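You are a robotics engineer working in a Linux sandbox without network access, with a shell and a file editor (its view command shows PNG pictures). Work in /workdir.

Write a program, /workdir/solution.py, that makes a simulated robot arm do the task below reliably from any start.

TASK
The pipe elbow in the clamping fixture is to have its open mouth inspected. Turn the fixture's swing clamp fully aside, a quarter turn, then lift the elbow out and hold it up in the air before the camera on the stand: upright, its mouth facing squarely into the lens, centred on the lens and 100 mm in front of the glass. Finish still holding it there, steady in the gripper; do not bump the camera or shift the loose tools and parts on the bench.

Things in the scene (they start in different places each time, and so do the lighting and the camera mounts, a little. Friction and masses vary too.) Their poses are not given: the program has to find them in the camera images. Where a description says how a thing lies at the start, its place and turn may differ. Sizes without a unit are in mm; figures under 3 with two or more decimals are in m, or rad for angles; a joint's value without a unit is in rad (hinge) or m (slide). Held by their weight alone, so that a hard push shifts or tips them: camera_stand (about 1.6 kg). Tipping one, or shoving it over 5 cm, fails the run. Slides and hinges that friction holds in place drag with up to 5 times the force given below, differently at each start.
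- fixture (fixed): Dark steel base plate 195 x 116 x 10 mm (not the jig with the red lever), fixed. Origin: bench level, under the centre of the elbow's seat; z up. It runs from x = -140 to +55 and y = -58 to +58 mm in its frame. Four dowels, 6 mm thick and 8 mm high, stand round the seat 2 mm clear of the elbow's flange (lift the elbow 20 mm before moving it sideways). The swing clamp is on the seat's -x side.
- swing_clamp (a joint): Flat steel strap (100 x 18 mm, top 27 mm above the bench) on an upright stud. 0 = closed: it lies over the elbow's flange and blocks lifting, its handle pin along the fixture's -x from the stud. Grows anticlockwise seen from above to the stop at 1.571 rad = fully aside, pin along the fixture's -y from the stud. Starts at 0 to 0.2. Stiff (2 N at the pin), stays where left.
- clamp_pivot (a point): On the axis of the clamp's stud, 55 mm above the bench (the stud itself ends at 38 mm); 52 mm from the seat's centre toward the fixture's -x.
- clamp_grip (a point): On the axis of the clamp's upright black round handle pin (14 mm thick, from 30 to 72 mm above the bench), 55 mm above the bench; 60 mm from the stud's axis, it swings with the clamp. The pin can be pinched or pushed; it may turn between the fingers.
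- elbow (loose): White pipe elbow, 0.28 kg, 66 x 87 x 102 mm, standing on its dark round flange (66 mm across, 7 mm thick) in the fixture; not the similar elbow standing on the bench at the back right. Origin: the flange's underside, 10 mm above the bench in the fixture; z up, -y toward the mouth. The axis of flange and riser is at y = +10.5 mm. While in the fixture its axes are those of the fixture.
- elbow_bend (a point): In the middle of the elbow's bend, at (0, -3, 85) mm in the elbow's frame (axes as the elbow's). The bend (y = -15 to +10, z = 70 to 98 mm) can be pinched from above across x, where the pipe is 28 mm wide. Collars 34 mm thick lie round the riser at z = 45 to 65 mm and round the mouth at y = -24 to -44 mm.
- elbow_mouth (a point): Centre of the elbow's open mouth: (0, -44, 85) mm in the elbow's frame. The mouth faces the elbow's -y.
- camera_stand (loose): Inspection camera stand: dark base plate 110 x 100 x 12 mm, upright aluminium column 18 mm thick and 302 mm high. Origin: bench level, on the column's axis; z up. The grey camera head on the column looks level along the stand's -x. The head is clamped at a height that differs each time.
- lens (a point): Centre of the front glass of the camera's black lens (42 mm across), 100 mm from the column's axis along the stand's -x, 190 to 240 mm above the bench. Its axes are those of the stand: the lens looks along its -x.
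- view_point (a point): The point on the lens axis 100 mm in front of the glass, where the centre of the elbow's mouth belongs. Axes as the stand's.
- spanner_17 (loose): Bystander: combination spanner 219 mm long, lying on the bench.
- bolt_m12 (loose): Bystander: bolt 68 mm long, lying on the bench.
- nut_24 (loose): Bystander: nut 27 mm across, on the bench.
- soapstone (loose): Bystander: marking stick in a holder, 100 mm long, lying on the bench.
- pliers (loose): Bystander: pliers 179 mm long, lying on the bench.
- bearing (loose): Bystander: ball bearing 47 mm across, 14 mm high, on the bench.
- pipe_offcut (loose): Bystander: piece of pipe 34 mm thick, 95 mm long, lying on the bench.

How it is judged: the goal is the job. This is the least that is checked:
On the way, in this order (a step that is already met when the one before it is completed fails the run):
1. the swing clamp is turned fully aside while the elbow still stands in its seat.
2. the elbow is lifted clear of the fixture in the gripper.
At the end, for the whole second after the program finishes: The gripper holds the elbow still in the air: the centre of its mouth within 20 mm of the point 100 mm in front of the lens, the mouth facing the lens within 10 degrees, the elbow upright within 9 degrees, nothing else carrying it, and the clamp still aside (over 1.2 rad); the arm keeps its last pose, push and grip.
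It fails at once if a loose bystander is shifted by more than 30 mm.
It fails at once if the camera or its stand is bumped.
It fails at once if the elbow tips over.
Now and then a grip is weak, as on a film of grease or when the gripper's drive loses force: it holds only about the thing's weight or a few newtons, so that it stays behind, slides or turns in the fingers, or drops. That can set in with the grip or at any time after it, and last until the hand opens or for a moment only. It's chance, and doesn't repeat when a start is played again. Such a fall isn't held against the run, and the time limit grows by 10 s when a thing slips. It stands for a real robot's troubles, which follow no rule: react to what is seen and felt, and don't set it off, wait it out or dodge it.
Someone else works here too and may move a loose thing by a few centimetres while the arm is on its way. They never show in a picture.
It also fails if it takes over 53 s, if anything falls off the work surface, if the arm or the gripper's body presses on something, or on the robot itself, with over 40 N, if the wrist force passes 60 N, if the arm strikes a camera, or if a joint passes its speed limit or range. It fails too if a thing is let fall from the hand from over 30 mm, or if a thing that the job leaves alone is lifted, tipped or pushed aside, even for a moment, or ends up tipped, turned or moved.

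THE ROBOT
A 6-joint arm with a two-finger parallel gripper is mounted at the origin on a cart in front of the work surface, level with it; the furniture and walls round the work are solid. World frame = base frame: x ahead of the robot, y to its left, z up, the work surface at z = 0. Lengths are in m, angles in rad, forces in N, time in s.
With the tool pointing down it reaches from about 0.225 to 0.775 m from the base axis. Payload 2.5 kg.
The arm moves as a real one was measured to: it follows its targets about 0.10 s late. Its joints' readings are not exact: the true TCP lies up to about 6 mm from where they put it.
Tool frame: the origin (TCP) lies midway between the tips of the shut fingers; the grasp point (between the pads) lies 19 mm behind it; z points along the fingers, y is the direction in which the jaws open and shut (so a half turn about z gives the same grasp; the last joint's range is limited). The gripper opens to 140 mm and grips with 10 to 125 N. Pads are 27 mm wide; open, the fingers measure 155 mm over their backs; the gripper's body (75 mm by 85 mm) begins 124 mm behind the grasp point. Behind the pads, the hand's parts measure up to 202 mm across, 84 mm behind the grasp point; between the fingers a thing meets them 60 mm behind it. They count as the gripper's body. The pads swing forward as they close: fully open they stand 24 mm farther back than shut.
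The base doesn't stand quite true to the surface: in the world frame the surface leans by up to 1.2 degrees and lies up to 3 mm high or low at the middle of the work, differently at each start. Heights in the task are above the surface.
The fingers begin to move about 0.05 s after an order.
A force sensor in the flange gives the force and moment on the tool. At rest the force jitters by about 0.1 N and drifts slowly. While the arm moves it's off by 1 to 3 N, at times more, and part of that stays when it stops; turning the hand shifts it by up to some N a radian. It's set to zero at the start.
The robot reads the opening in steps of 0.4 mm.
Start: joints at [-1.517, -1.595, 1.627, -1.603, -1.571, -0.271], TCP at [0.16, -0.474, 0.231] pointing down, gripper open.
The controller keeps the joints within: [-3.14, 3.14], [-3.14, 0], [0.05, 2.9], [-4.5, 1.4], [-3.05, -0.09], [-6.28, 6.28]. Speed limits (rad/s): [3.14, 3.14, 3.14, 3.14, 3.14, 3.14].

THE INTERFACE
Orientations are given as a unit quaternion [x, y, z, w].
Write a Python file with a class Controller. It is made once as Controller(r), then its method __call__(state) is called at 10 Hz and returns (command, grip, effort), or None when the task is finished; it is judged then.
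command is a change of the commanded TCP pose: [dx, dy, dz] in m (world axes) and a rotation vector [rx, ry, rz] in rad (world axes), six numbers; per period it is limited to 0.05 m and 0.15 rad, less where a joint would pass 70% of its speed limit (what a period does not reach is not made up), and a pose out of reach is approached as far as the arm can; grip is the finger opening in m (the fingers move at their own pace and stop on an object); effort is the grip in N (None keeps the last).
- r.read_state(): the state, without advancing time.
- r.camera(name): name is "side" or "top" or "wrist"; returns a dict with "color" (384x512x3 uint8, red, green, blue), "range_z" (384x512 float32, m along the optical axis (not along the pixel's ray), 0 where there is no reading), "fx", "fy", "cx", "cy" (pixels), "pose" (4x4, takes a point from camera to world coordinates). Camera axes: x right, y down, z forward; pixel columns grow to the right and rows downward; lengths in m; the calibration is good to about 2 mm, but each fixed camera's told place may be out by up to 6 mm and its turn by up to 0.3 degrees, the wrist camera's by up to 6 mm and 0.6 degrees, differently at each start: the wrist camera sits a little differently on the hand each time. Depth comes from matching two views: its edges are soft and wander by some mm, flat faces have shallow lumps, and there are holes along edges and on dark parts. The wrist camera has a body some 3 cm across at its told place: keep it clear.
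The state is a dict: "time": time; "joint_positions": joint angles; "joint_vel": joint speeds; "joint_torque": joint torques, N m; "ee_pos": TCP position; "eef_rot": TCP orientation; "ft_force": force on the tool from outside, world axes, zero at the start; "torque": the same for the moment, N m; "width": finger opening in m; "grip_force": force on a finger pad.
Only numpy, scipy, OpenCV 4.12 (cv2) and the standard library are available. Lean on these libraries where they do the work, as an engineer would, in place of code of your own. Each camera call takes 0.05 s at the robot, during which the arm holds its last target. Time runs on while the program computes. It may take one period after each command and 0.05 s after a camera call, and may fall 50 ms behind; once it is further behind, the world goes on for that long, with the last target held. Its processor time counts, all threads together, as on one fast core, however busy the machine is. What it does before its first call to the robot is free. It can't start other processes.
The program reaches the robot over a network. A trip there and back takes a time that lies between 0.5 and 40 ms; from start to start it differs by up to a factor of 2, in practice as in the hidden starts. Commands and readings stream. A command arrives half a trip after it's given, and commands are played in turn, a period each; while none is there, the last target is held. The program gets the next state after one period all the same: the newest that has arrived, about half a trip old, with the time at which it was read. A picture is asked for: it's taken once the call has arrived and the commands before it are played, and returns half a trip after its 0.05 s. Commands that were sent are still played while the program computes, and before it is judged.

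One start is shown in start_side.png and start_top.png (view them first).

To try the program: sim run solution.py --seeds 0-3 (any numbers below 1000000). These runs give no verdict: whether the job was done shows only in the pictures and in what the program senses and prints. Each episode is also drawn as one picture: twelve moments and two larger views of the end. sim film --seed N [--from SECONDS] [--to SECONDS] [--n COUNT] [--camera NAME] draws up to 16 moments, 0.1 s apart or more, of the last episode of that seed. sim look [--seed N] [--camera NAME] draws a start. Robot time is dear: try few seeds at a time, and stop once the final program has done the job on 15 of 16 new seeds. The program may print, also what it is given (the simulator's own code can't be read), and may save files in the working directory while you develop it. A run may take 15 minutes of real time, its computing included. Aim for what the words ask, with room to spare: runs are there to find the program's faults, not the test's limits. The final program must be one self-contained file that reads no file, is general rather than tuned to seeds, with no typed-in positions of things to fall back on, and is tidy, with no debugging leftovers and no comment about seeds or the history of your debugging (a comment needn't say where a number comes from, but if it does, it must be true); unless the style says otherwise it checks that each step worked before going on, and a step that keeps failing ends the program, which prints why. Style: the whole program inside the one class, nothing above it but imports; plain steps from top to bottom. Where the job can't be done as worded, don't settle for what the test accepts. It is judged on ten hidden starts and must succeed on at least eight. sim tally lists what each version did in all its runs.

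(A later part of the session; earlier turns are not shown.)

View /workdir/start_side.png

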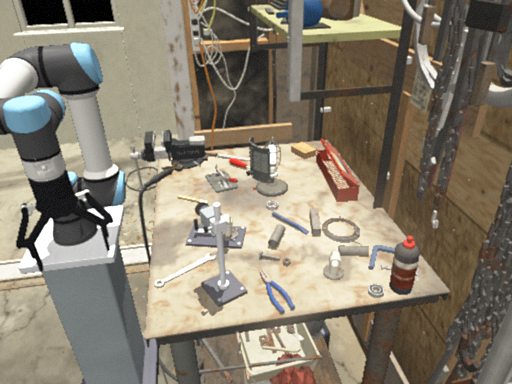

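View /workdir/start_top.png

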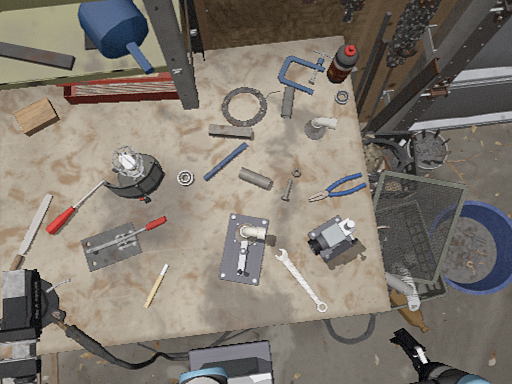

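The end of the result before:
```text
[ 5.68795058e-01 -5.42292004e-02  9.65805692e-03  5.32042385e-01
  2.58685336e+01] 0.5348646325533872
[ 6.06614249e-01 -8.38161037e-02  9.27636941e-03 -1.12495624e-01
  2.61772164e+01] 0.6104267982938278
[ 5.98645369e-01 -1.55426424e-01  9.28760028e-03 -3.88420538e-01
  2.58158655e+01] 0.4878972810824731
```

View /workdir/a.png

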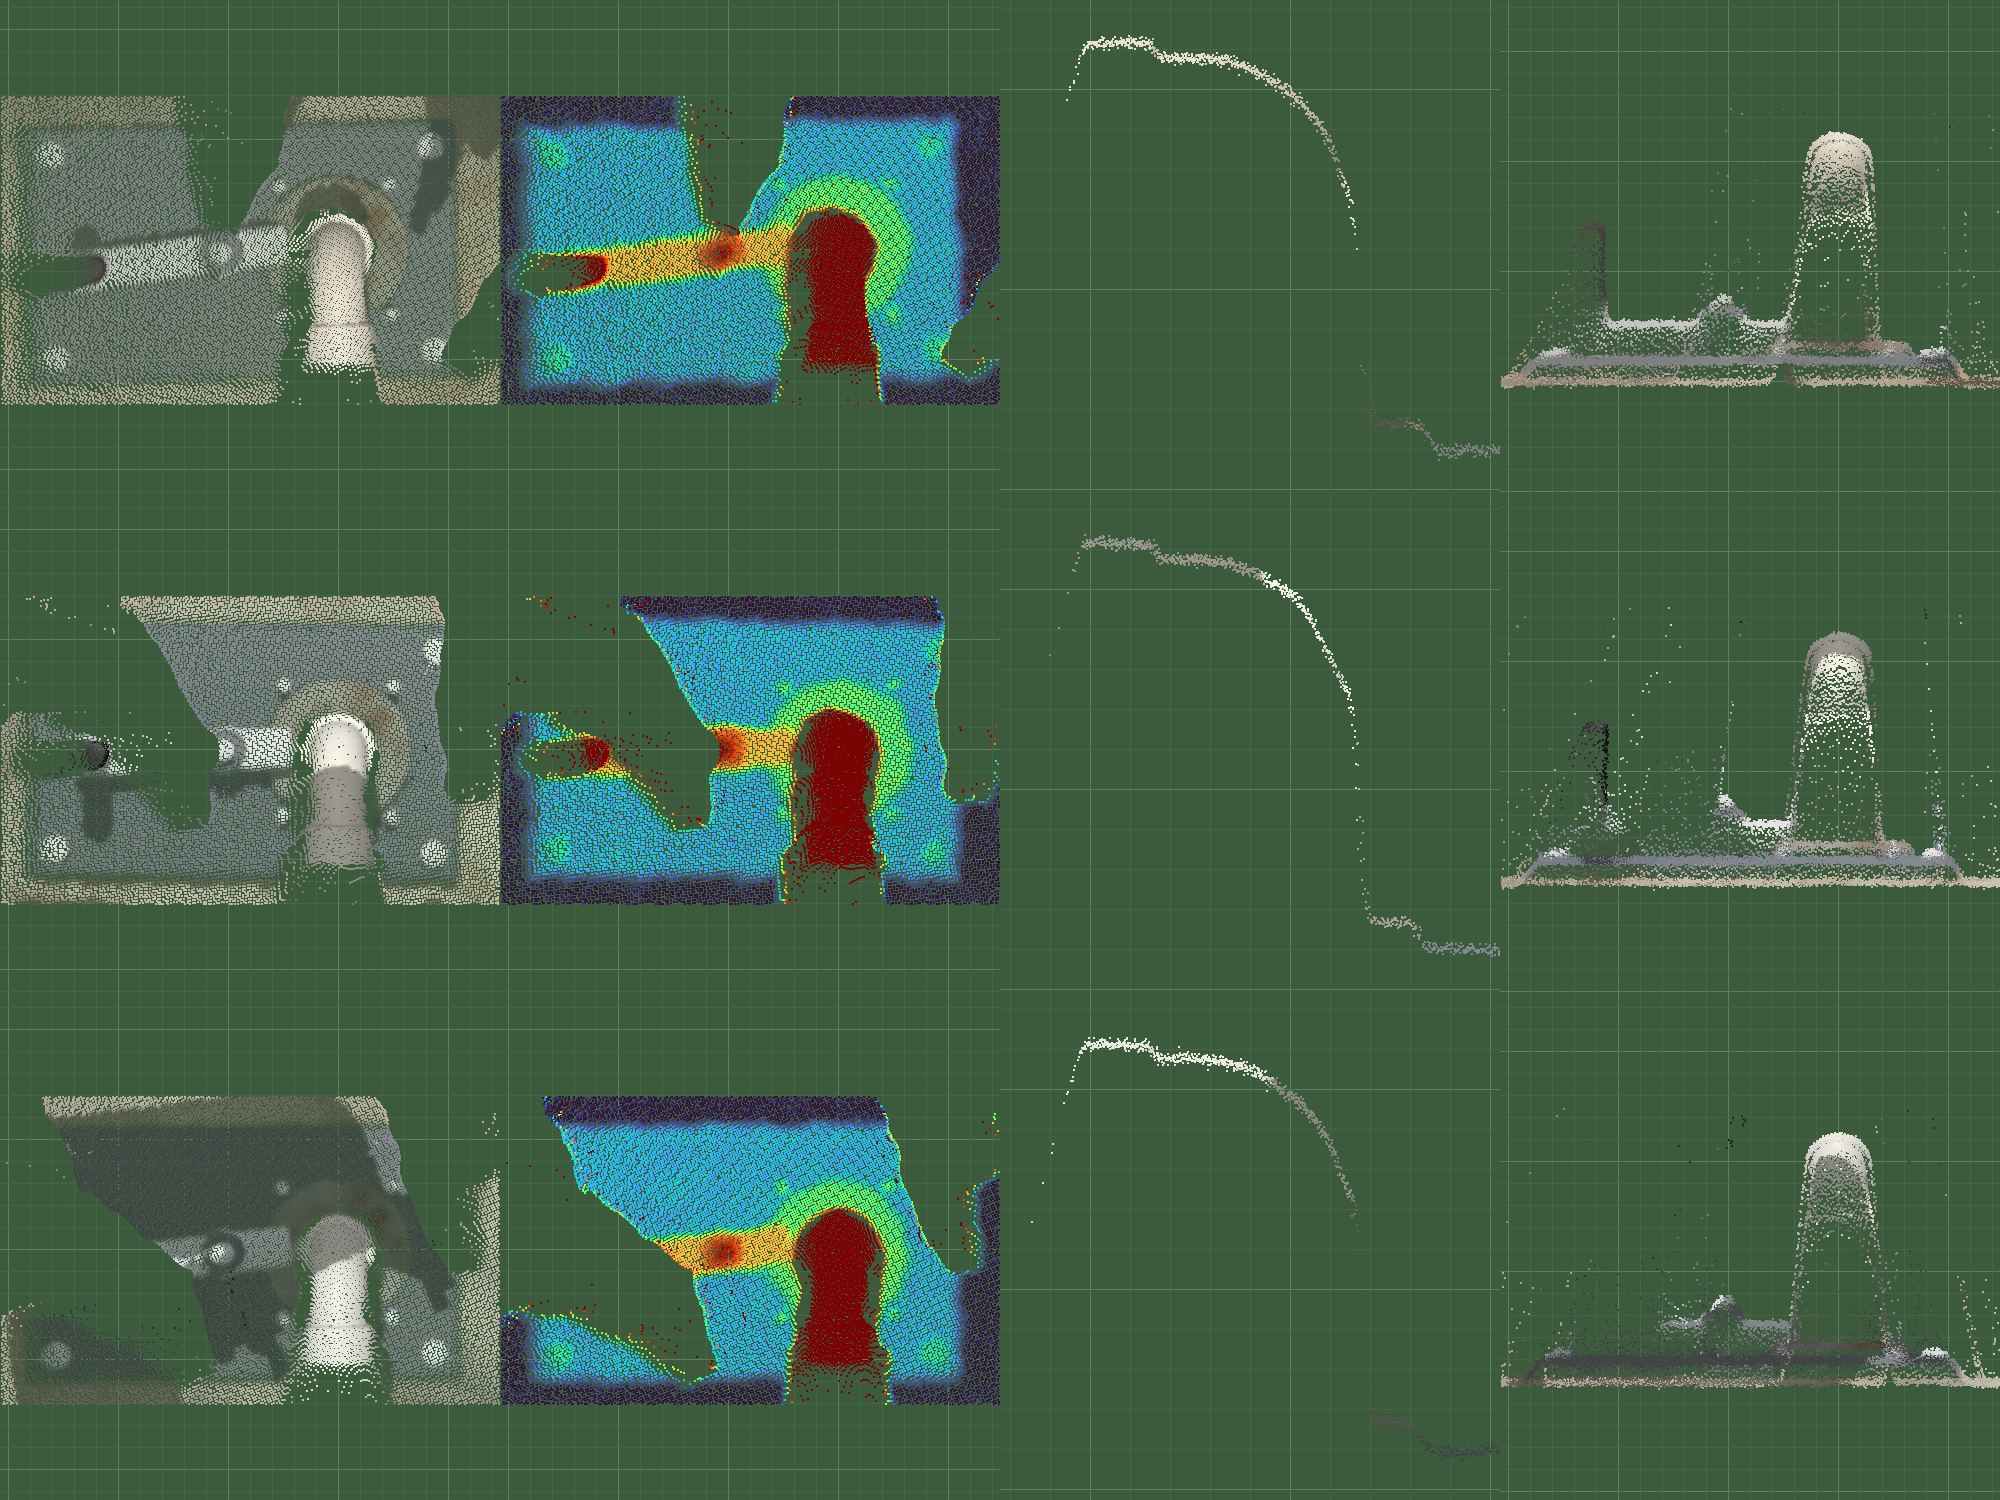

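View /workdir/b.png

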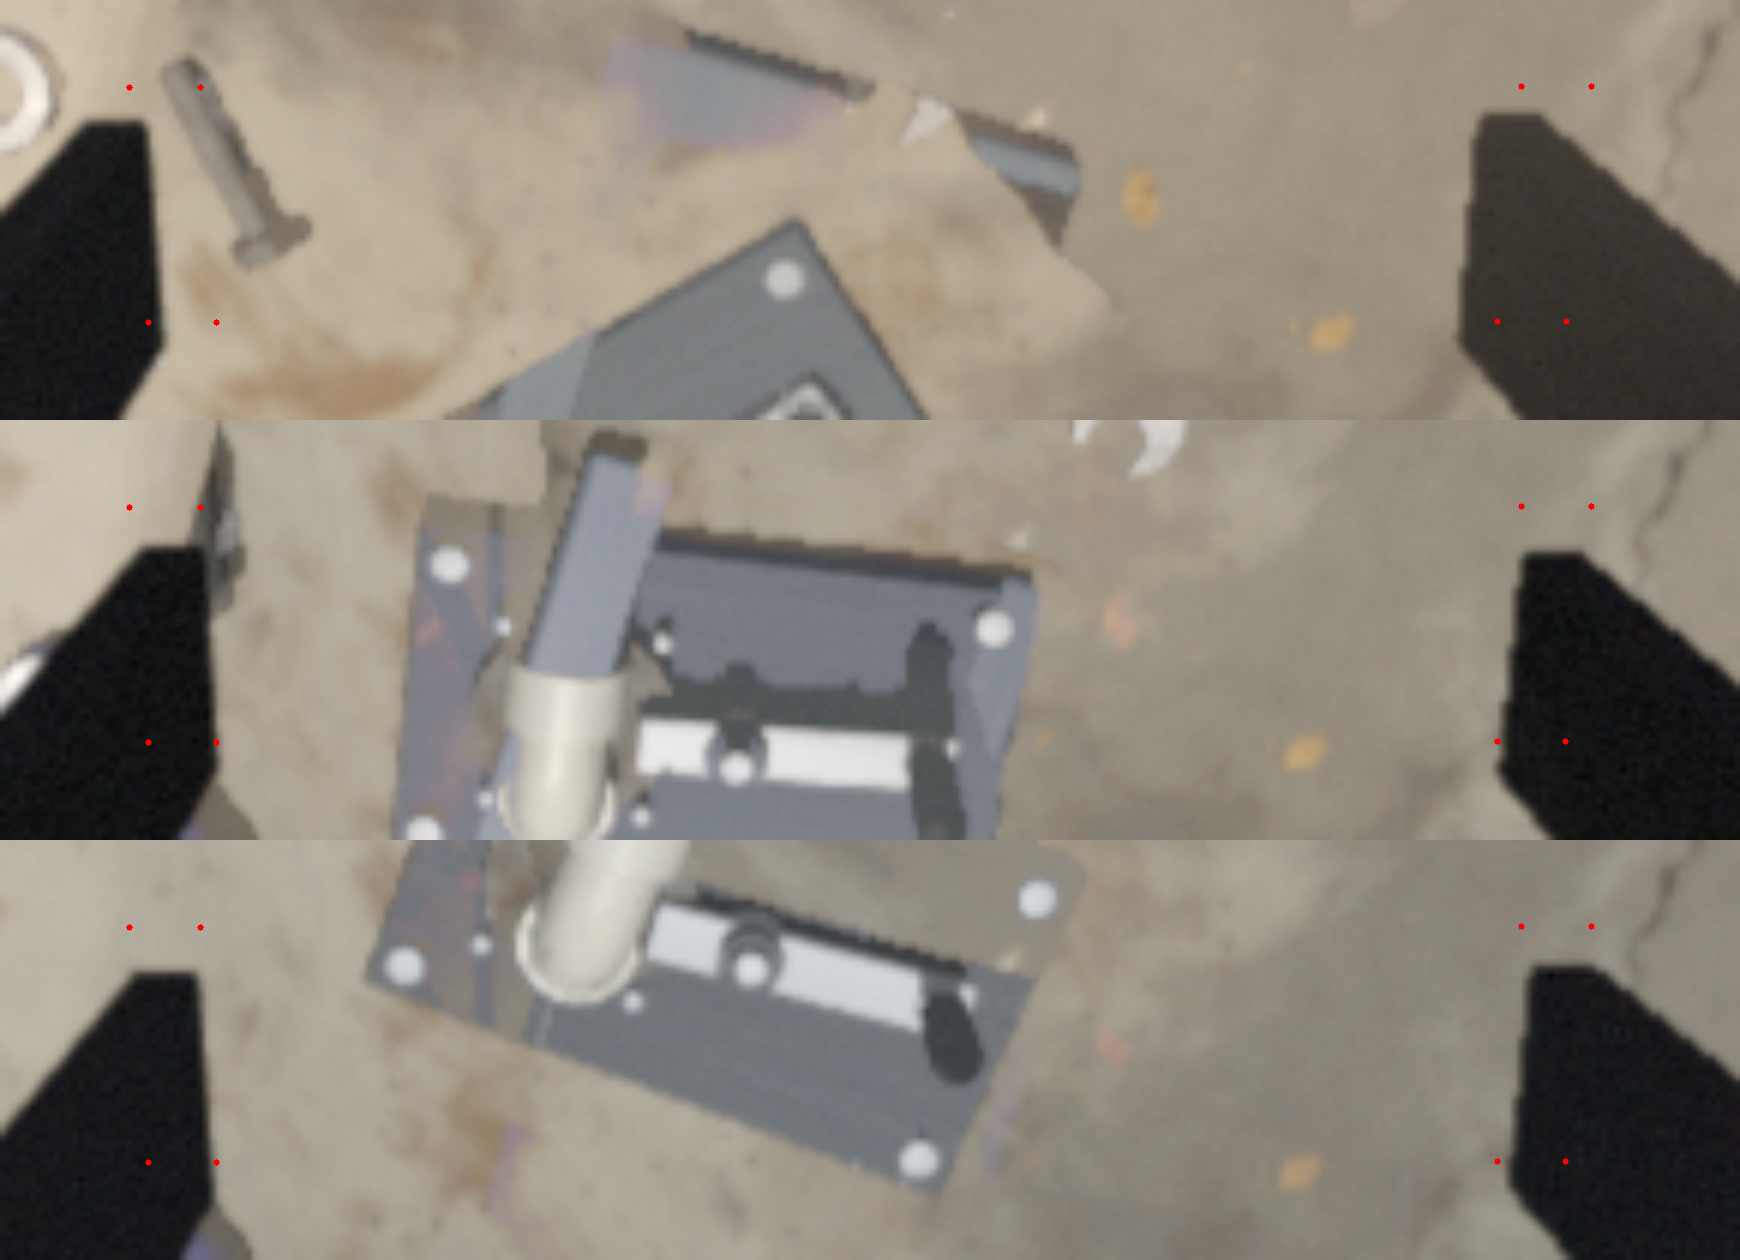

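```bash
cd /workdir; cat > solution.py <<'E'
import cv2
import numpy as np
from numpy.linalg import inv, norm
from scipy import ndimage
from scipy.optimize import least_squares
from scipy.spatial.transform import Rotation


class Controller:
    """Swings the clamp aside, lifts the elbow out and shows its mouth to the camera.

    Poses are 4x4 matrices. The elbow's frame has its origin under the flange's
    centre, the stand's frame on the column's axis at the height of the lens.
    Steps that take time are generators yielding one command per period.
    """

    PLATE_TOP = 0.010
    PIVOT = np.array([-0.052, 0.0])        # fixture frame
    PIN_ARM = 0.060
    CLAMP_STOP = 1.571
    MOUTH = np.array([0.0, -0.0545, 0.085])  # elbow frame
    PINCH = np.array([0.0, -0.0145, 0.069])  # TCP in the elbow frame
    PINCH_LEAN = 0.15
    VIEW_POINT = np.array([-0.2, 0.0, 0.0])  # stand frame
    TRAVEL_HEIGHT = 0.36                   # fingertips pass over the stand's column
    PINCH_OPENING = 0.06
    EFFORT = 80.0

    def __init__(self, r):
        self.r = r
        self.opening = 0.14
        self.mount_error = np.zeros(3)     # wrist camera's place, in its own axes
        self.script = self.job()

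    def __call__(self, state):
        self.state = state
        try:
            command = next(self.script, None)
        except RuntimeError as error:
            print(f"Stopped at {state['time']:.1f} s: {error}")
            return None
        return None if command is None else (command, self.opening, self.EFFORT)

    # ------------------------------------------------------------------ the job

    def job(self):
        self.target = self.tool()
        yield from self.survey()
        yield from self.open_clamp()
        for _ in range(4):
            if (yield from self.pick_elbow()) and (yield from self.present_elbow()):
                print(f"Holding the elbow before the lens at {self.state['time']:.1f} s.")
                return
            yield from self.release_elbow()
        raise RuntimeError("the elbow does not stay in the gripper")

    def survey(self):
        """Find stand and fixture from above, then measure both with the wrist camera."""
        points, colours, bench = self.levelled(self.r.camera("top"))
        self.stand = bench @ self.find_stand(points)
        self.fixture = bench @ self.find_fixture(points, colours)
        pictures = [self.r.camera("wrist")]

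        raised = self.target.copy()
        raised[2, 3] = self.TRAVEL_HEIGHT
        over_stand = self.stand @ self.hand([-0.14, 0, self.TRAVEL_HEIGHT - self.stand[2, 3]], 0, 0.1)
        yield from self.move(raised, over_stand)
        pictures.append(self.r.camera("wrist"))
        self.calibrate_wrist(pictures)
        self.measure_stand()

        overview = self.fixture @ self.hand([-0.04, 0.05, 0.22], -np.pi / 2, 0.3)
        raised = overview.copy()
        raised[2, 3] = self.TRAVEL_HEIGHT
        yield from self.move(raised, overview)
        self.measure_fixture()

    def open_clamp(self):
        """Push the pin round with the back of the shut fingers until the stop is felt."""
        for _ in range(3):
            self.opening = 0.0
            start = self.clamp_angle
            yield from self.move(self.shifted(self.pusher(start, 0.013), 0.06))
            yield from self.wait_for_fingers()
            if (yield from self.move(self.pusher(start, 0.013), speed=0.1, max_force=12)):
                yield from self.swing(start)
            yield from self.move(self.target @ self.frame([0, 0.010, 0]), speed=0.1, settle=False)
            yield from self.move(self.target @ self.frame([0, 0, -0.085]), settle=False)
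            self.opening = self.PINCH_OPENING
            yield from self.move(self.fixture @ self.hand([0, 0.04, 0.16], -np.pi / 2, 0.25))
            self.measure_fixture()
            if self.clamp_angle > self.CLAMP_STOP - 0.07:
                return
        raise RuntimeError(f"the clamp stays at {self.clamp_angle:.2f} rad")

    def swing(self, start):
        def push():
            return -(self.state["ft_force"] - free) @ self.target[:3, 1]

        free = self.state["ft_force"]
        yield from self.move(self.pusher(start), speed=0.04, settle=False)
        near_stop = max(start, self.CLAMP_STOP - 0.12)
        drag = [0.0]
        for angle in start + (near_stop - start) * self.ramp(int(14 * (near_stop - start)) + 2):
            yield self.command(self.pusher(angle))
            drag.append(push())
            if drag[-1] > 30:
                return
        for angle in np.arange(near_stop, self.CLAMP_STOP + 0.2, 0.014):
            yield self.command(self.pusher(angle))
            self.note("push", angle, push(), np.median(drag))
            if push() > np.median(drag) + 7:
                return

    def pusher(self, angle, gap=0.0):
        """Hand pose `gap` behind the pin, leaning away from the side the stand is on."""
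        outward = -np.array([np.cos(angle), np.sin(angle)])
        behind = np.array([outward[1], -outward[0]])
        tip = self.PIVOT + self.PIN_ARM * outward + (0.014 + gap) * behind - [0, 0.004]
        lean = self.frame([*tip, 0.047], [-0.42, 0, 0])
        return self.fixture @ lean @ self.hand([0, 0, 0], angle + np.pi, 0)

    def pick_elbow(self):
        """Pinch the bend and lift it just clear of the dowels; True if it came along."""
        pinch = self.hand(self.PINCH, -np.pi / 2, self.PINCH_LEAN)
        self.opening = self.PINCH_OPENING
        for _ in range(3):
            yield from self.move(self.elbow @ pinch @ self.frame([0, 0, -0.055]))
            before, self.elbow = self.elbow, self.measure_standing_elbow()
            if self.difference(before, self.elbow)[0] < 0.008:
                break
        if not (yield from self.move(self.elbow @ pinch, speed=0.1, max_force=12)):
            return False
        self.opening = 0.0
        yield from self.wait_for_fingers()
        self.held = inv(self.target) @ self.elbow
        self.note("closed", self.state["width"], self.state["grip_force"], self.state["ft_force"])
        if not self.check_grip():
            return False
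        yield from self.move(self.shifted(self.target, 0.025), speed=0.06)
        return self.check_grip()

    def present_elbow(self):
        """Carry the elbow to the view point; True once it is seen to rest there."""
        self.stand_moved()
        in_stand = inv(self.stand) @ self.target
        back = max(0.0, self.transform(in_stand @ self.held, self.MOUTH)[0] + 0.21)
        clear = self.shifted(self.stand @ self.frame([-back, 0, 0]) @ in_stand, 0.06)
        yield from self.move(clear, self.showing(0.02), speed=0.2)
        for _ in range(5):
            if not self.check_grip():
                return False
            if self.stand_moved():
                yield from self.move(self.showing(0.02), self.shifted(self.showing(0.0), 0.13), speed=0.2)
                self.measure_stand()
                continue
            miss, turn = self.difference(self.tool(), self.showing())
            self.note("miss", miss, turn)
            if miss < 0.003 and turn < 0.035:
                return True
            yield from self.move(self.showing(), speed=0.15)
        return False

    def showing(self, extra=0.0):
        """Hand pose that puts the mouth `extra` short of the view point, facing the lens."""
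        mouth = self.stand @ self.frame(self.VIEW_POINT - [extra, 0, 0], [0, 0, np.pi / 2])
        return mouth @ self.frame(-self.MOUTH) @ inv(self.held)

    def release_elbow(self):
        raise RuntimeError("lost")
        yield

    # ------------------------------------------------------------------- motion

    def move(self, *poses, speed=0.35, max_force=np.inf, settle=True):
        """Run smoothly through the poses; False if the hand meets over `max_force`."""
        free = self.state["ft_force"]
        poses = [self.target, *poses]
        legs = [self.difference(a, b) for a, b in zip(poses, poses[1:])]
        times = np.cumsum([0] + [max(length / speed, turn / 1.2, 0.01) for length, turn in legs])
        for time in times[-1] * self.ramp(int(15.7 * times[-1]) + 2):
            leg = min(np.searchsorted(times, time), len(legs)) - 1
            step = self.change(poses[leg], poses[leg + 1])
            step *= (time - times[leg]) / (times[leg + 1] - times[leg])
            pose = self.frame(poses[leg][:3, 3] + step[:3], step[3:])
            pose[:3, :3] = pose[:3, :3] @ poses[leg][:3, :3]
            yield self.command(pose)
            if norm(self.state["ft_force"] - free) > max_force:
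                return False
        if not settle:
            return True
        for _ in range(10):
            yield np.zeros(6)
            miss, turn = self.difference(self.tool(), self.target)
            if norm(self.state["ft_force"] - free) > max_force:
                return False
            if miss < 0.0006 and turn < 0.003:
                return True
        raise RuntimeError(f"the arm stays {1000 * miss:.0f} mm and {turn:.2f} rad from its target")

    def command(self, pose):
        step, self.target = self.change(self.target, pose), pose
        return step

    def wait_for_fingers(self):
        for _ in range(2):
            yield np.zeros(6)
        for _ in range(25):
            width = self.state["width"]
            yield np.zeros(6)
            if abs(self.state["width"] - width) < 0.0003:
                return

    # ---------------------------------------------------------------- measuring

    def calibrate_wrist(self, pictures):
        """Correct the wrist camera's place from the corners of the open fingertips."""
        camera = pictures[-1]
        grey = np.max([picture["color"].mean(2) for picture in pictures], axis=0)
        corners = self.transform(inv(camera["pose"]) @ self.tool(),
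                                 np.array([[0.0135, -0.07, -0.024], [0.0135, 0.07, -0.024]]))

        def project(error):
            ray = (corners - error)[:, :2] / (corners - error)[:, 2:]
            return ray * [camera["fx"], camera["fy"]] + [camera["cx"], camera["cy"]]

        seen = []
        for u, v in np.round(project(0)).astype(int):
            patch = cv2.resize(grey[v - 25:v + 40, u - 30:u + 30], None, fx=4, fy=4)
            dark = patch < np.percentile(patch, 3) + 25
            labels, _ = ndimage.label(ndimage.binary_opening(dark, np.ones((9, 9))))
            rows, columns = np.nonzero(labels == np.bincount(labels[labels > 0]).argmax())
            edge = columns[rows == rows.min() + 8]
            inner = edge.max() + 1 if u < camera["cx"] else edge.min()
            seen.append([u - 30.5 + inner / 4, v - 25.5 + rows.min() / 4])
        error = least_squares(lambda e: (project(e) - seen).ravel(), np.zeros(3)).x
        self.note("mount", error * 1000)
        if norm(error) < 0.015:
            self.mount_error = error
        else:
            print("The fingertips were not found; using the wrist camera's told place.")

    def wrist(self):
        camera = self.r.camera("wrist")
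        self.keep(camera)
        return {**camera, "pose": camera["pose"] @ self.frame(self.mount_error)}

    def find_stand(self, points):
        """The stand's pose: the blob at camera height that fits its shape best."""
        best, best_share = None, 0.6
        for blob in self.blobs(points, 0.18, 0.31):
            if not 0.08 < norm(np.ptp(points[blob, :2], axis=0)) < 0.19:
                continue
            centre = np.median(points[blob], axis=0)
            axis = np.linalg.eigh(np.cov(points[blob, :2].T))[1][:, 1]
            for along in axis, -axis:
                guess = self.frame([*(centre[:2] + 0.04 * along), centre[2] - 0.018],
                                   [0, 0, np.arctan2(along[1], along[0])])
                pose, share = self.fit(self.stand_shape, points[blob], guess, [0, 1, 2, 5], 0.003)
                self.note("stand?", pose, share)
                if share > best_share and 0.175 < pose[2, 3] < 0.255 and (pose[:2, 3] - centre[:2]) @ axis * self.tall_end(points[blob], axis) > 0:
                    best, best_share = pose, share
        if best is None:
            raise RuntimeError("the camera stand is not to be seen")
        return best

    @staticmethod
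    def tall_end(points, axis):
        top = points[points[:, 2] > np.percentile(points[:, 2], 96)]
        return (top.mean(0) - points.mean(0))[:2] @ axis

    def measure_stand(self):
        points, _, bench = self.levelled(self.wrist())
        pose = inv(bench) @ self.stand
        pose = self.frame(pose[:3, 3], [0, 0, self.yaw(pose)])
        for margin in 0.03, 0.008:
            near = (self.stand_shape(self.transform(inv(pose), points)) < margin) & (points[:, 2] > 0.15)
            pose, share = self.fit(self.stand_shape, points[near], pose, [0, 1, 2, 5], 0.0015)
        self.note("stand", bench @ pose, share, near.sum())
        if share < 0.6:
            raise RuntimeError("the wrist camera does not find the stand's camera head")
        self.stand = bench @ pose
        self.column = self.see_column()

    def see_column(self):
        """Where the side camera sees the stand's column."""
        points, _ = self.cloud(self.r.camera("side"), steepest=np.inf)
        local = self.transform(inv(self.stand), points)
        near = (norm(local[:, :2], axis=1) < 0.09) & (local[:, 2] > -0.13) & (local[:, 2] < -0.04)
        self.note("column", near.sum(), np.median(local[near], axis=0))
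        return np.median(points[near, :2], axis=0)

    def stand_moved(self):
        shift = self.see_column() - self.column
        return norm(shift) > 0.008

    def find_fixture(self, points, colours):
        """The fixture's pose: the white blob of the elbow's height with the plate under it."""
        best, best_score = None, 0.4
        for blob in self.blobs(points, 0.07, 0.31):
            top = points[blob]
            if (not 0.09 < np.percentile(top[:, 2], 90) < 0.13 or np.ptp(top[:, :2], axis=0).max() > 0.1
                    or colours[blob].min(1).mean() < 90):
                continue
            for yaw in np.arange(0, 2 * np.pi, 0.1):
                pose = self.frame([*top[:, :2].mean(0), 0], [0, 0, yaw]) @ self.frame([0, 0.022, 0])
                if yaw == 0:
                    around = points[norm(points[:, :2] - pose[:2, 3], axis=1) < 0.2][::3]
                score = self.plate_score(self.transform(inv(pose), around))
                if score > best_score:
                    best, best_score = pose, score
        self.note("fixture?", best, best_score)
        if best is None:
            raise RuntimeError("the fixture with the elbow is not to be seen")
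        return best

    def plate_score(self, points):
        """1 if the points are plate-high inside the plate's outline and bench-high round it."""
        outside = self.plate_outline(points)
        height = np.clip(points[:, 2] / self.PLATE_TOP, 0, 1)
        inner, rim = height[outside < 0], height[(outside > 0) & (outside < 0.025)]
        return inner.mean() - rim.mean() if min(len(inner), len(rim)) > 20 else 0.0

    def measure_fixture(self):
        """Update the poses of fixture and elbow and the clamp's angle from the wrist camera."""
        points, _, bench = self.levelled(self.wrist())
        pose = inv(bench) @ self.fixture
        pose = self.frame([*pose[:2, 3], 0], [0, 0, self.yaw(pose)])
        points = points[norm(points[:, :2] - pose[:2, 3], axis=1) < 0.19]
        low = points[points[:, 2] < 0.013]
        for softness in 0.006, 0.0015:
            local = self.transform(inv(pose), low)
            rim = self.thinned(local[abs(self.plate_outline(local)) < 5 * softness], 2500)

            def height_error(p):
                outside = self.plate_outline(self.transform(inv(self.frame([*p[:2], 0], [0, 0, p[2]])), rim))
                return rim[:, 2] - self.PLATE_TOP / (1 + np.exp(outside / softness))

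            p = least_squares(height_error, np.zeros(3), loss="soft_l1", f_scale=0.002, max_nfev=12).x
            pose = pose @ self.frame([*p[:2], 0], [0, 0, p[2]])
        local = self.transform(inv(pose), points)
        if self.plate_score(local) < 0.6:
            raise RuntimeError("the wrist camera does not find the fixture's plate")
        self.fixture = bench @ pose
        self.elbow = self.fixture @ self.frame([0, 0, self.PLATE_TOP])

        strap = self.PIVOT - local[abs(local[:, 2] - 0.027) < 0.004, :2]
        radius, angles = norm(strap, axis=1), np.arctan2(strap[:, 1], strap[:, 0])
        handle = (radius > 0.02) & (radius < 0.05) & (angles > -0.5) & (angles < 2.1)
        if handle.sum() < 30:
            raise RuntimeError("the clamp's strap is not to be seen")
        self.clamp_angle = np.median(angles[handle])
        self.note("fixture", self.fixture, self.plate_score(local), "clamp", self.clamp_angle, handle.sum())

    def measure_standing_elbow(self):
        pose, share = self.see_elbow(self.elbow, [0, 1, 2, 5])
        self.note("elbow", inv(self.fixture) @ pose, share)
        if share < 0.6:
            raise RuntimeError("the elbow is not where it stood")
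        return pose

    def see_elbow(self, pose, free):
        points, colours = self.cloud(self.wrist())
        points = points[(norm(points - pose[:3, 3], axis=1) < 0.14) & (colours.max(1) > 55)]
        for margin in 0.015, 0.005:
            local = self.transform(inv(pose), points)
            near = (self.elbow_shape(local) < margin) & ((local[:, 2] > 0.03) | (norm(local[:, :2], axis=1) < 0.029))
            pose, share = self.fit(self.elbow_shape, points[near], pose, free, 0.001)
        return pose, share

    def check_grip(self):
        """Update the elbow's pose in the hand; False if it is gone or has slipped."""
        tool = self.tool()
        pose, share = self.see_elbow(tool @ self.held, [0, 1, 2, 3])
        held = inv(tool) @ pose
        self.note("grip", self.state["width"], self.state["grip_force"], self.state["ft_force"], share,
                  self.change(np.eye(4), inv(self.held) @ held) * [1000, 1000, 1000, 57, 57, 57])
        self.held = held
        return share > 0.6 and self.state["width"] > 0.02

    # ------------------------------------------------------------- point clouds

    def cloud(self, camera, steepest=0.03):
        """World points and their colours, without the blur along depth edges."""
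        depth = cv2.medianBlur(camera["range_z"], 3)
        jump = cv2.morphologyEx(depth, cv2.MORPH_GRADIENT, np.ones((3, 3)))
        v, u = np.nonzero((depth > 0) & (jump / (depth + 1e-6) < steepest))
        rays = np.column_stack([(u - camera["cx"]) / camera["fx"], (v - camera["cy"]) / camera["fy"], np.ones(len(u))])
        return self.transform(camera["pose"], rays * depth[v, u, None]), camera["color"][v, u]

    def levelled(self, camera):
        """Points within reach in a frame whose z = 0 is the bench, their colours, and that frame."""
        points, colours = self.cloud(camera)
        keep = (norm(points[:, :2], axis=1) < 0.85) & (points[:, 0] > 0.2) & (points[:, 2] > -0.04)
        points, colours = points[keep], colours[keep]
        low = self.thinned(points[points[:, 2] < 0.03], 4000)
        rows, flat = np.column_stack([low[:, :2], np.ones(len(low))]), np.ones(len(low), bool)
        for tolerance in 0.01, 0.005, 0.003, 0.003, 0.002, 0.002:
            plane = np.linalg.lstsq(rows[flat], low[flat, 2], rcond=None)[0]
            flat = abs(rows @ plane - low[:, 2]) < tolerance
        bench = self.frame([0, 0, plane[2]], [plane[1], -plane[0], 0])
        return self.transform(inv(bench), points), colours, bench

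    @staticmethod
    def blobs(points, low, high):
        """Indices of the separate clusters of points between two heights."""
        chosen = np.flatnonzero((points[:, 2] > low) & (points[:, 2] < high))
        cells = tuple(((points[chosen, :2] + 1) / 0.008).astype(int).T)
        grid = np.zeros((250, 250), bool)
        grid[cells] = True
        labels = ndimage.label(grid, np.ones((3, 3)))[0][cells]
        return [chosen[labels == label] for label in np.flatnonzero(np.bincount(labels) > 40)]

    def fit(self, shape, points, pose, free, tolerance):
        """Fit the `free` ones of a pose's x, y, z, rx, ry, rz; also the share of points that agree."""
        if len(points) < 100:
            return pose, 0.0
        local = self.transform(inv(pose), self.thinned(points, 700))
        spread = np.diag([1, 1, 1, 15, 15, 15])[:, free]

        def correction(values):
            return self.frame(*np.split(spread @ values, 2))

        result = least_squares(lambda values: shape(self.transform(inv(correction(values)), local)),
                               np.zeros(len(free)), loss="cauchy", f_scale=tolerance, x_scale=0.005, max_nfev=20)
        return pose @ correction(result.x), np.mean(abs(result.fun) < 2 * tolerance)

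    @staticmethod
    def thinned(points, count):
        return points[::len(points) // count + 1]

    # ------------------------------------------ shapes, as signed distances in m

    @staticmethod
    def solid(*excesses):
        """Distance to the solid in which all the excesses, square to each other, are negative."""
        excess = np.array(excesses)
        return norm(np.maximum(excess, 0), axis=0) + np.minimum(excess.max(0), 0)

    def plate_outline(self, points):
        return np.maximum(abs(points[:, 0] + 0.0425) - 0.0975, abs(points[:, 1]) - 0.058)

    def elbow_shape(self, points):
        x, y, z = 1000 * points.T
        riser, mouth = np.hypot(x, y), np.hypot(x, z - 85)
        off_centre_line = self.solid(y + 26, z - 59) - 26
        return np.min([self.solid(np.hypot(x, off_centre_line) - 14, np.maximum(-54.5 - y, -z)),
                       self.solid(riser - 33, abs(z - 3.5) - 3.5),
                       self.solid(riser - 17, abs(z - 55) - 10),
                       self.solid(mouth - 17, abs(y + 44.5) - 10)], axis=0) / 1000

    def stand_shape(self, points):
        x, y, z = 1000 * points.T
        barrel = np.hypot(y, z)
        return np.min([self.solid(barrel - 21, abs(x + 94) - 6),
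                       self.solid(barrel - 18, abs(x + 76) - 14),
                       self.solid(abs(x + 40) - 23, abs(y) - 23, abs(z) - 23),
                       self.solid(abs(x) - 17, abs(y) - 17, abs(z) - 17),
                       self.solid(np.hypot(x, y) - 9, z - 112)], axis=0) / 1000

    # -------------------------------------------------------------------- poses

    def tool(self):
        return self.frame(self.state["ee_pos"], Rotation.from_quat(self.state["eef_rot"]).as_rotvec())

    def hand(self, position, heading, lean):
        """Fingers down, the wrist camera toward `heading`, the hand leaning back from it."""
        return self.frame(position, Rotation.from_euler("ZYX", [heading, -lean, np.pi]).as_rotvec())

    def shifted(self, pose, up):
        return self.frame([0, 0, up]) @ pose

    @staticmethod
    def frame(position, turn=(0, 0, 0)):
        pose = np.eye(4)
        pose[:3, :3] = cv2.Rodrigues(np.array(turn, float))[0]
        pose[:3, 3] = position
        return pose

    @staticmethod
    def transform(pose, points):
        return points @ pose[:3, :3].T + pose[:3, 3]

    @staticmethod
    def yaw(pose):
        return np.arctan2(pose[1, 0], pose[0, 0])

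    @staticmethod
    def change(a, b):
        return np.r_[b[:3, 3] - a[:3, 3], Rotation.from_matrix(b[:3, :3] @ a[:3, :3].T).as_rotvec()]

    def difference(self, a, b):
        """Distance and angle between two poses."""
        step = self.change(a, b)
        return norm(step[:3]), norm(step[3:])

    @staticmethod
    def ramp(periods):
        return 0.5 - 0.5 * np.cos(np.pi * np.arange(1, periods + 1) / periods)

    def note(self, *a):
        f = lambda x: (np.r_[x[:3, 3] * 1000, np.degrees(self.yaw(x))].round(1) if np.shape(x) == (4, 4) else np.round(x, 3)) if not isinstance(x, (str, type(None))) else x
        np.set_printoptions(suppress=True)
        print("%.1f" % self.state["time"], *map(f, a))

    def keep(self, camera):
        pass
E
cat > off.py <<'E'
import pickle,glob,time,numpy as np
from solution import Controller
class R:
    def camera(s,n): return s.d[n]
for f in sorted(glob.glob('d/g_*')):
    r=R();r.d=pickle.load(open(f,'rb'));c=Controller(r);c.state=r.d['st'];t=time.time()
    p,col,b=c.levelled(r.d['top']);c.find_stand(p);c.find_fixture(p,col);print(f,time.time()-t)
for f in sorted(glob.glob('d/e_*')):
    d=pickle.load(open(f,'rb'));r=R();c=Controller(r);print(f)
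    def at(n): r.d=d[n];c.state=d[n]['st']
    at('0');p,col,b=c.levelled(r.d['top']);c.stand=b@c.find_stand(p);c.fixture=b@c.find_fixture(p,col)
    at('A');c.calibrate_wrist([d['0']['wrist'],d['A']['wrist']])
    for n in 'AD': at(n);t=time.time();c.measure_stand();print(time.time()-t)
    for n in 'ABC':
        at(n);t=time.time()
        try: c.measure_fixture();print(time.time()-t);t=time.time();c.measure_standing_elbow();print(time.time()-t)
        except RuntimeError as e: print(e)
E
OMP_NUM_THREADS=1 python3 off.py
```

```text
0.0 stand? [ 448.7 -241.6  240.3   84.8] 0.887
0.0 stand? [ 443.1 -319.3  240.1  -93. ] 0.968
0.0 stand? [687.8 178.6 188.  109.3] 0.968
0.0 stand? [715.2 102.8 182.8 -68.8] 0.979
0.0 fixture? [ 620.8 -138.     0.   -16.2] 0.675
d/g_10992.pkl 0.06807136535644531
0.0 stand? [ 515.8 -293.6  210.1   93.7] 0.905
0.0 stand? [ 528.7 -371.7  209.7  -74.9] 0.959
0.0 stand? [665.9 132.6 175.3 139.9] 0.667
0.0 stand? [716.4  70.2 173.2 -58.5] 0.727
0.0 fixture? [ 576.8 -135.     0.   -33.4] 0.677
d/g_11398.pkl 0.060357093811035156
0.0 stand? [ 467.4 -356.7  228.    99.9] 0.86
0.0 stand? [ 484.1 -438.4  227.5  -89.4] 0.962
0.0 stand? [676.  171.4 179.2 126.3] 0.921
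0.0 stand? [723.4 108.7 180.6 -51.6] 0.984
0.0 fixture? [561.8 -50.2   0.   28.6] 0.647
d/g_19075.pkl 0.06813859939575195
0.0 stand? [201.9  35.3 189.1  92.2] 0.0
0.0 stand? [204.9 -44.6 189.1 -87.8] 0.0
0.0 stand? [ 527.1 -289.5  223.6  106.2] 0.882
0.0 stand? [ 549.9 -366.4  223.4  -73.9] 0.974
0.0 stand? [693.9 171.7 181.6 113.4] 0.979
0.0 stand? [705.6  92.8 172.5 -74.4] 0.823
0.0 fixture? [612.2 -83.2   0.   -4.8] 0.632
d/g_23559.pkl 0.054856300354003906
0.0 stand? [ 536.3 -272.8  190.9  108.9] 0.849
0.0 stand? [ 560.1 -345.   190.1  -64.8] 0.959
0.0 stand? [666.8 155.7 178.2 118.9] 0.755
0.0 stand? [703.4  87.2 177.  -62.5] 0.698
0.0 fixture? [ 601.5 -160.9    0.   -22. ] 0.751
d/g_36613.pkl 0.06766319274902344
0.0 stand? [ 432.4 -366.1  230.1  102.7] 0.853
0.0 stand? [ 448.9 -444.6  230.1  -79.5] 0.961
0.0 stand? [663.2 165.4 178.6 132.3] 0.826
0.0 stand? [698.   93.3 172.9 -66.7] 0.606
0.0 fixture? [558.5 -18.7   0.  -39.1] 0.694
d/g_84418.pkl 0.06564044952392578
d/e_485_394.pkl
0.2 stand? [ 467.8 -350.3  229.   101.9] 0.906
0.2 stand? [ 492.  -432.3  228.7  -81.3] 0.963
0.2 stand? [662.6 168.3 176.  128.3] 0.833
0.2 stand? [700.4  94.9 177.9 -73.5] 0.801
0.2 fixture? [561.4 -47.5   0.   28.6] 0.658
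3.7 mount [ 5.185 -3.437  2.737]
3.7 stand [ 497.4 -445.8  223.8  -85.6] 0.957 3407
3.7 column 130 [ 0.009 -0.007 -0.086]
0.0720982551574707
10.4 stand [ 493.6 -447.3  222.   -88.3] 1.0 3253
10.4 column 107 [ 0.011  0.    -0.097]
0.04937171936035156
3.7 fixture [561.1 -51.1  -2.2  31.9] 0.881 clamp 0.144 122
0.02483820915222168
3.7 elbow [ 2.2 -0.6 10.  -3.2] 0.848
0.02447199821472168
the wrist camera does not find the fixture's plate
the wrist camera does not find the fixture's plate
d/e_542_327.pkl
0.2 stand? [203.6  48.3 199.9  90.7] 0.0
0.2 stand? [204.6 -31.7 199.9 -89.3] 0.0
0.2 stand? [ 530.9 -293.6  222.4  102.1] 0.882
0.2 stand? [ 548.8 -365.   222.3  -77.8] 0.955
0.2 stand? [669.9 169.9 176.  127.3] 0.788
0.2 stand? [709.4  95.5 176.1 -74.8] 0.745
0.2 fixture? [612.7 -83.1   0.   -4.8] 0.667
4.1 mount [-0.401 -4.821  0.156]
4.1 stand [ 548.2 -366.9  213.6  -82.7] 0.951 2971
4.1 column 70 [ 0.004 -0.003 -0.087]
0.05379438400268555
9.9 stand [ 543.8 -368.7  212.1  -85.6] 1.0 3568
9.9 column 123 [-0.007  0.003 -0.086]
0.04537773132324219
4.1 fixture [606.4 -85.   -3.1  -7.5] 0.889 clamp 0.104 104
0.023589372634887695
4.1 elbow [ 3.1  3.7  8.9 -4.4] 0.849
0.02468109130859375
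7.2 fixture [607.2 -87.5  -6.   -7. ] 0.923 clamp 0.047 333
0.0324244499206543
7.2 elbow [ 0.2  0.1  9.7 -0.2] 0.955
0.025335073471069336
the clamp's strap is not to be seen
d/e_544_314.pkl
0.2 stand? [ 537.3 -275.4  189.7  109.1] 0.799
0.2 stand? [ 557.7 -346.9  189.3  -70. ] 0.956
0.2 stand? [699.2 177.1 178.5  98.6] 0.908
0.2 stand? [708.6 101.9 178.9 -84.7] 0.92
0.2 fixture? [ 602.3 -159.8    0.   -22. ] 0.693
4.2 mount [-0.084 -4.567  2.5  ]
4.2 stand [ 554.2 -348.5  186.4  -71.7] 0.986 2491
4.2 column 98 [ 0.002 -0.005 -0.083]
0.05743288993835449
9.6 stand [ 558.5 -349.2  184.7  -68.4] 1.0 3500
9.6 column 95 [-0.001 -0.009 -0.08 ]
0.04527616500854492
the wrist camera does not find the fixture's plate
6.8 fixture [ 599.1 -158.7   -2.9  -22. ] 0.949 clamp 0.197 176
0.028598546981811523
6.8 elbow [-0.1 -0.7  9.7 -0.4] 0.969
0.02489328384399414
8.0 fixture [ 598.4 -160.8   -2.6  -22. ] 0.833 clamp -0.094 58
0.02846550941467285
8.0 elbow [-0.1  0.4  9.6 -0.1] 0.985
0.02620840072631836
```

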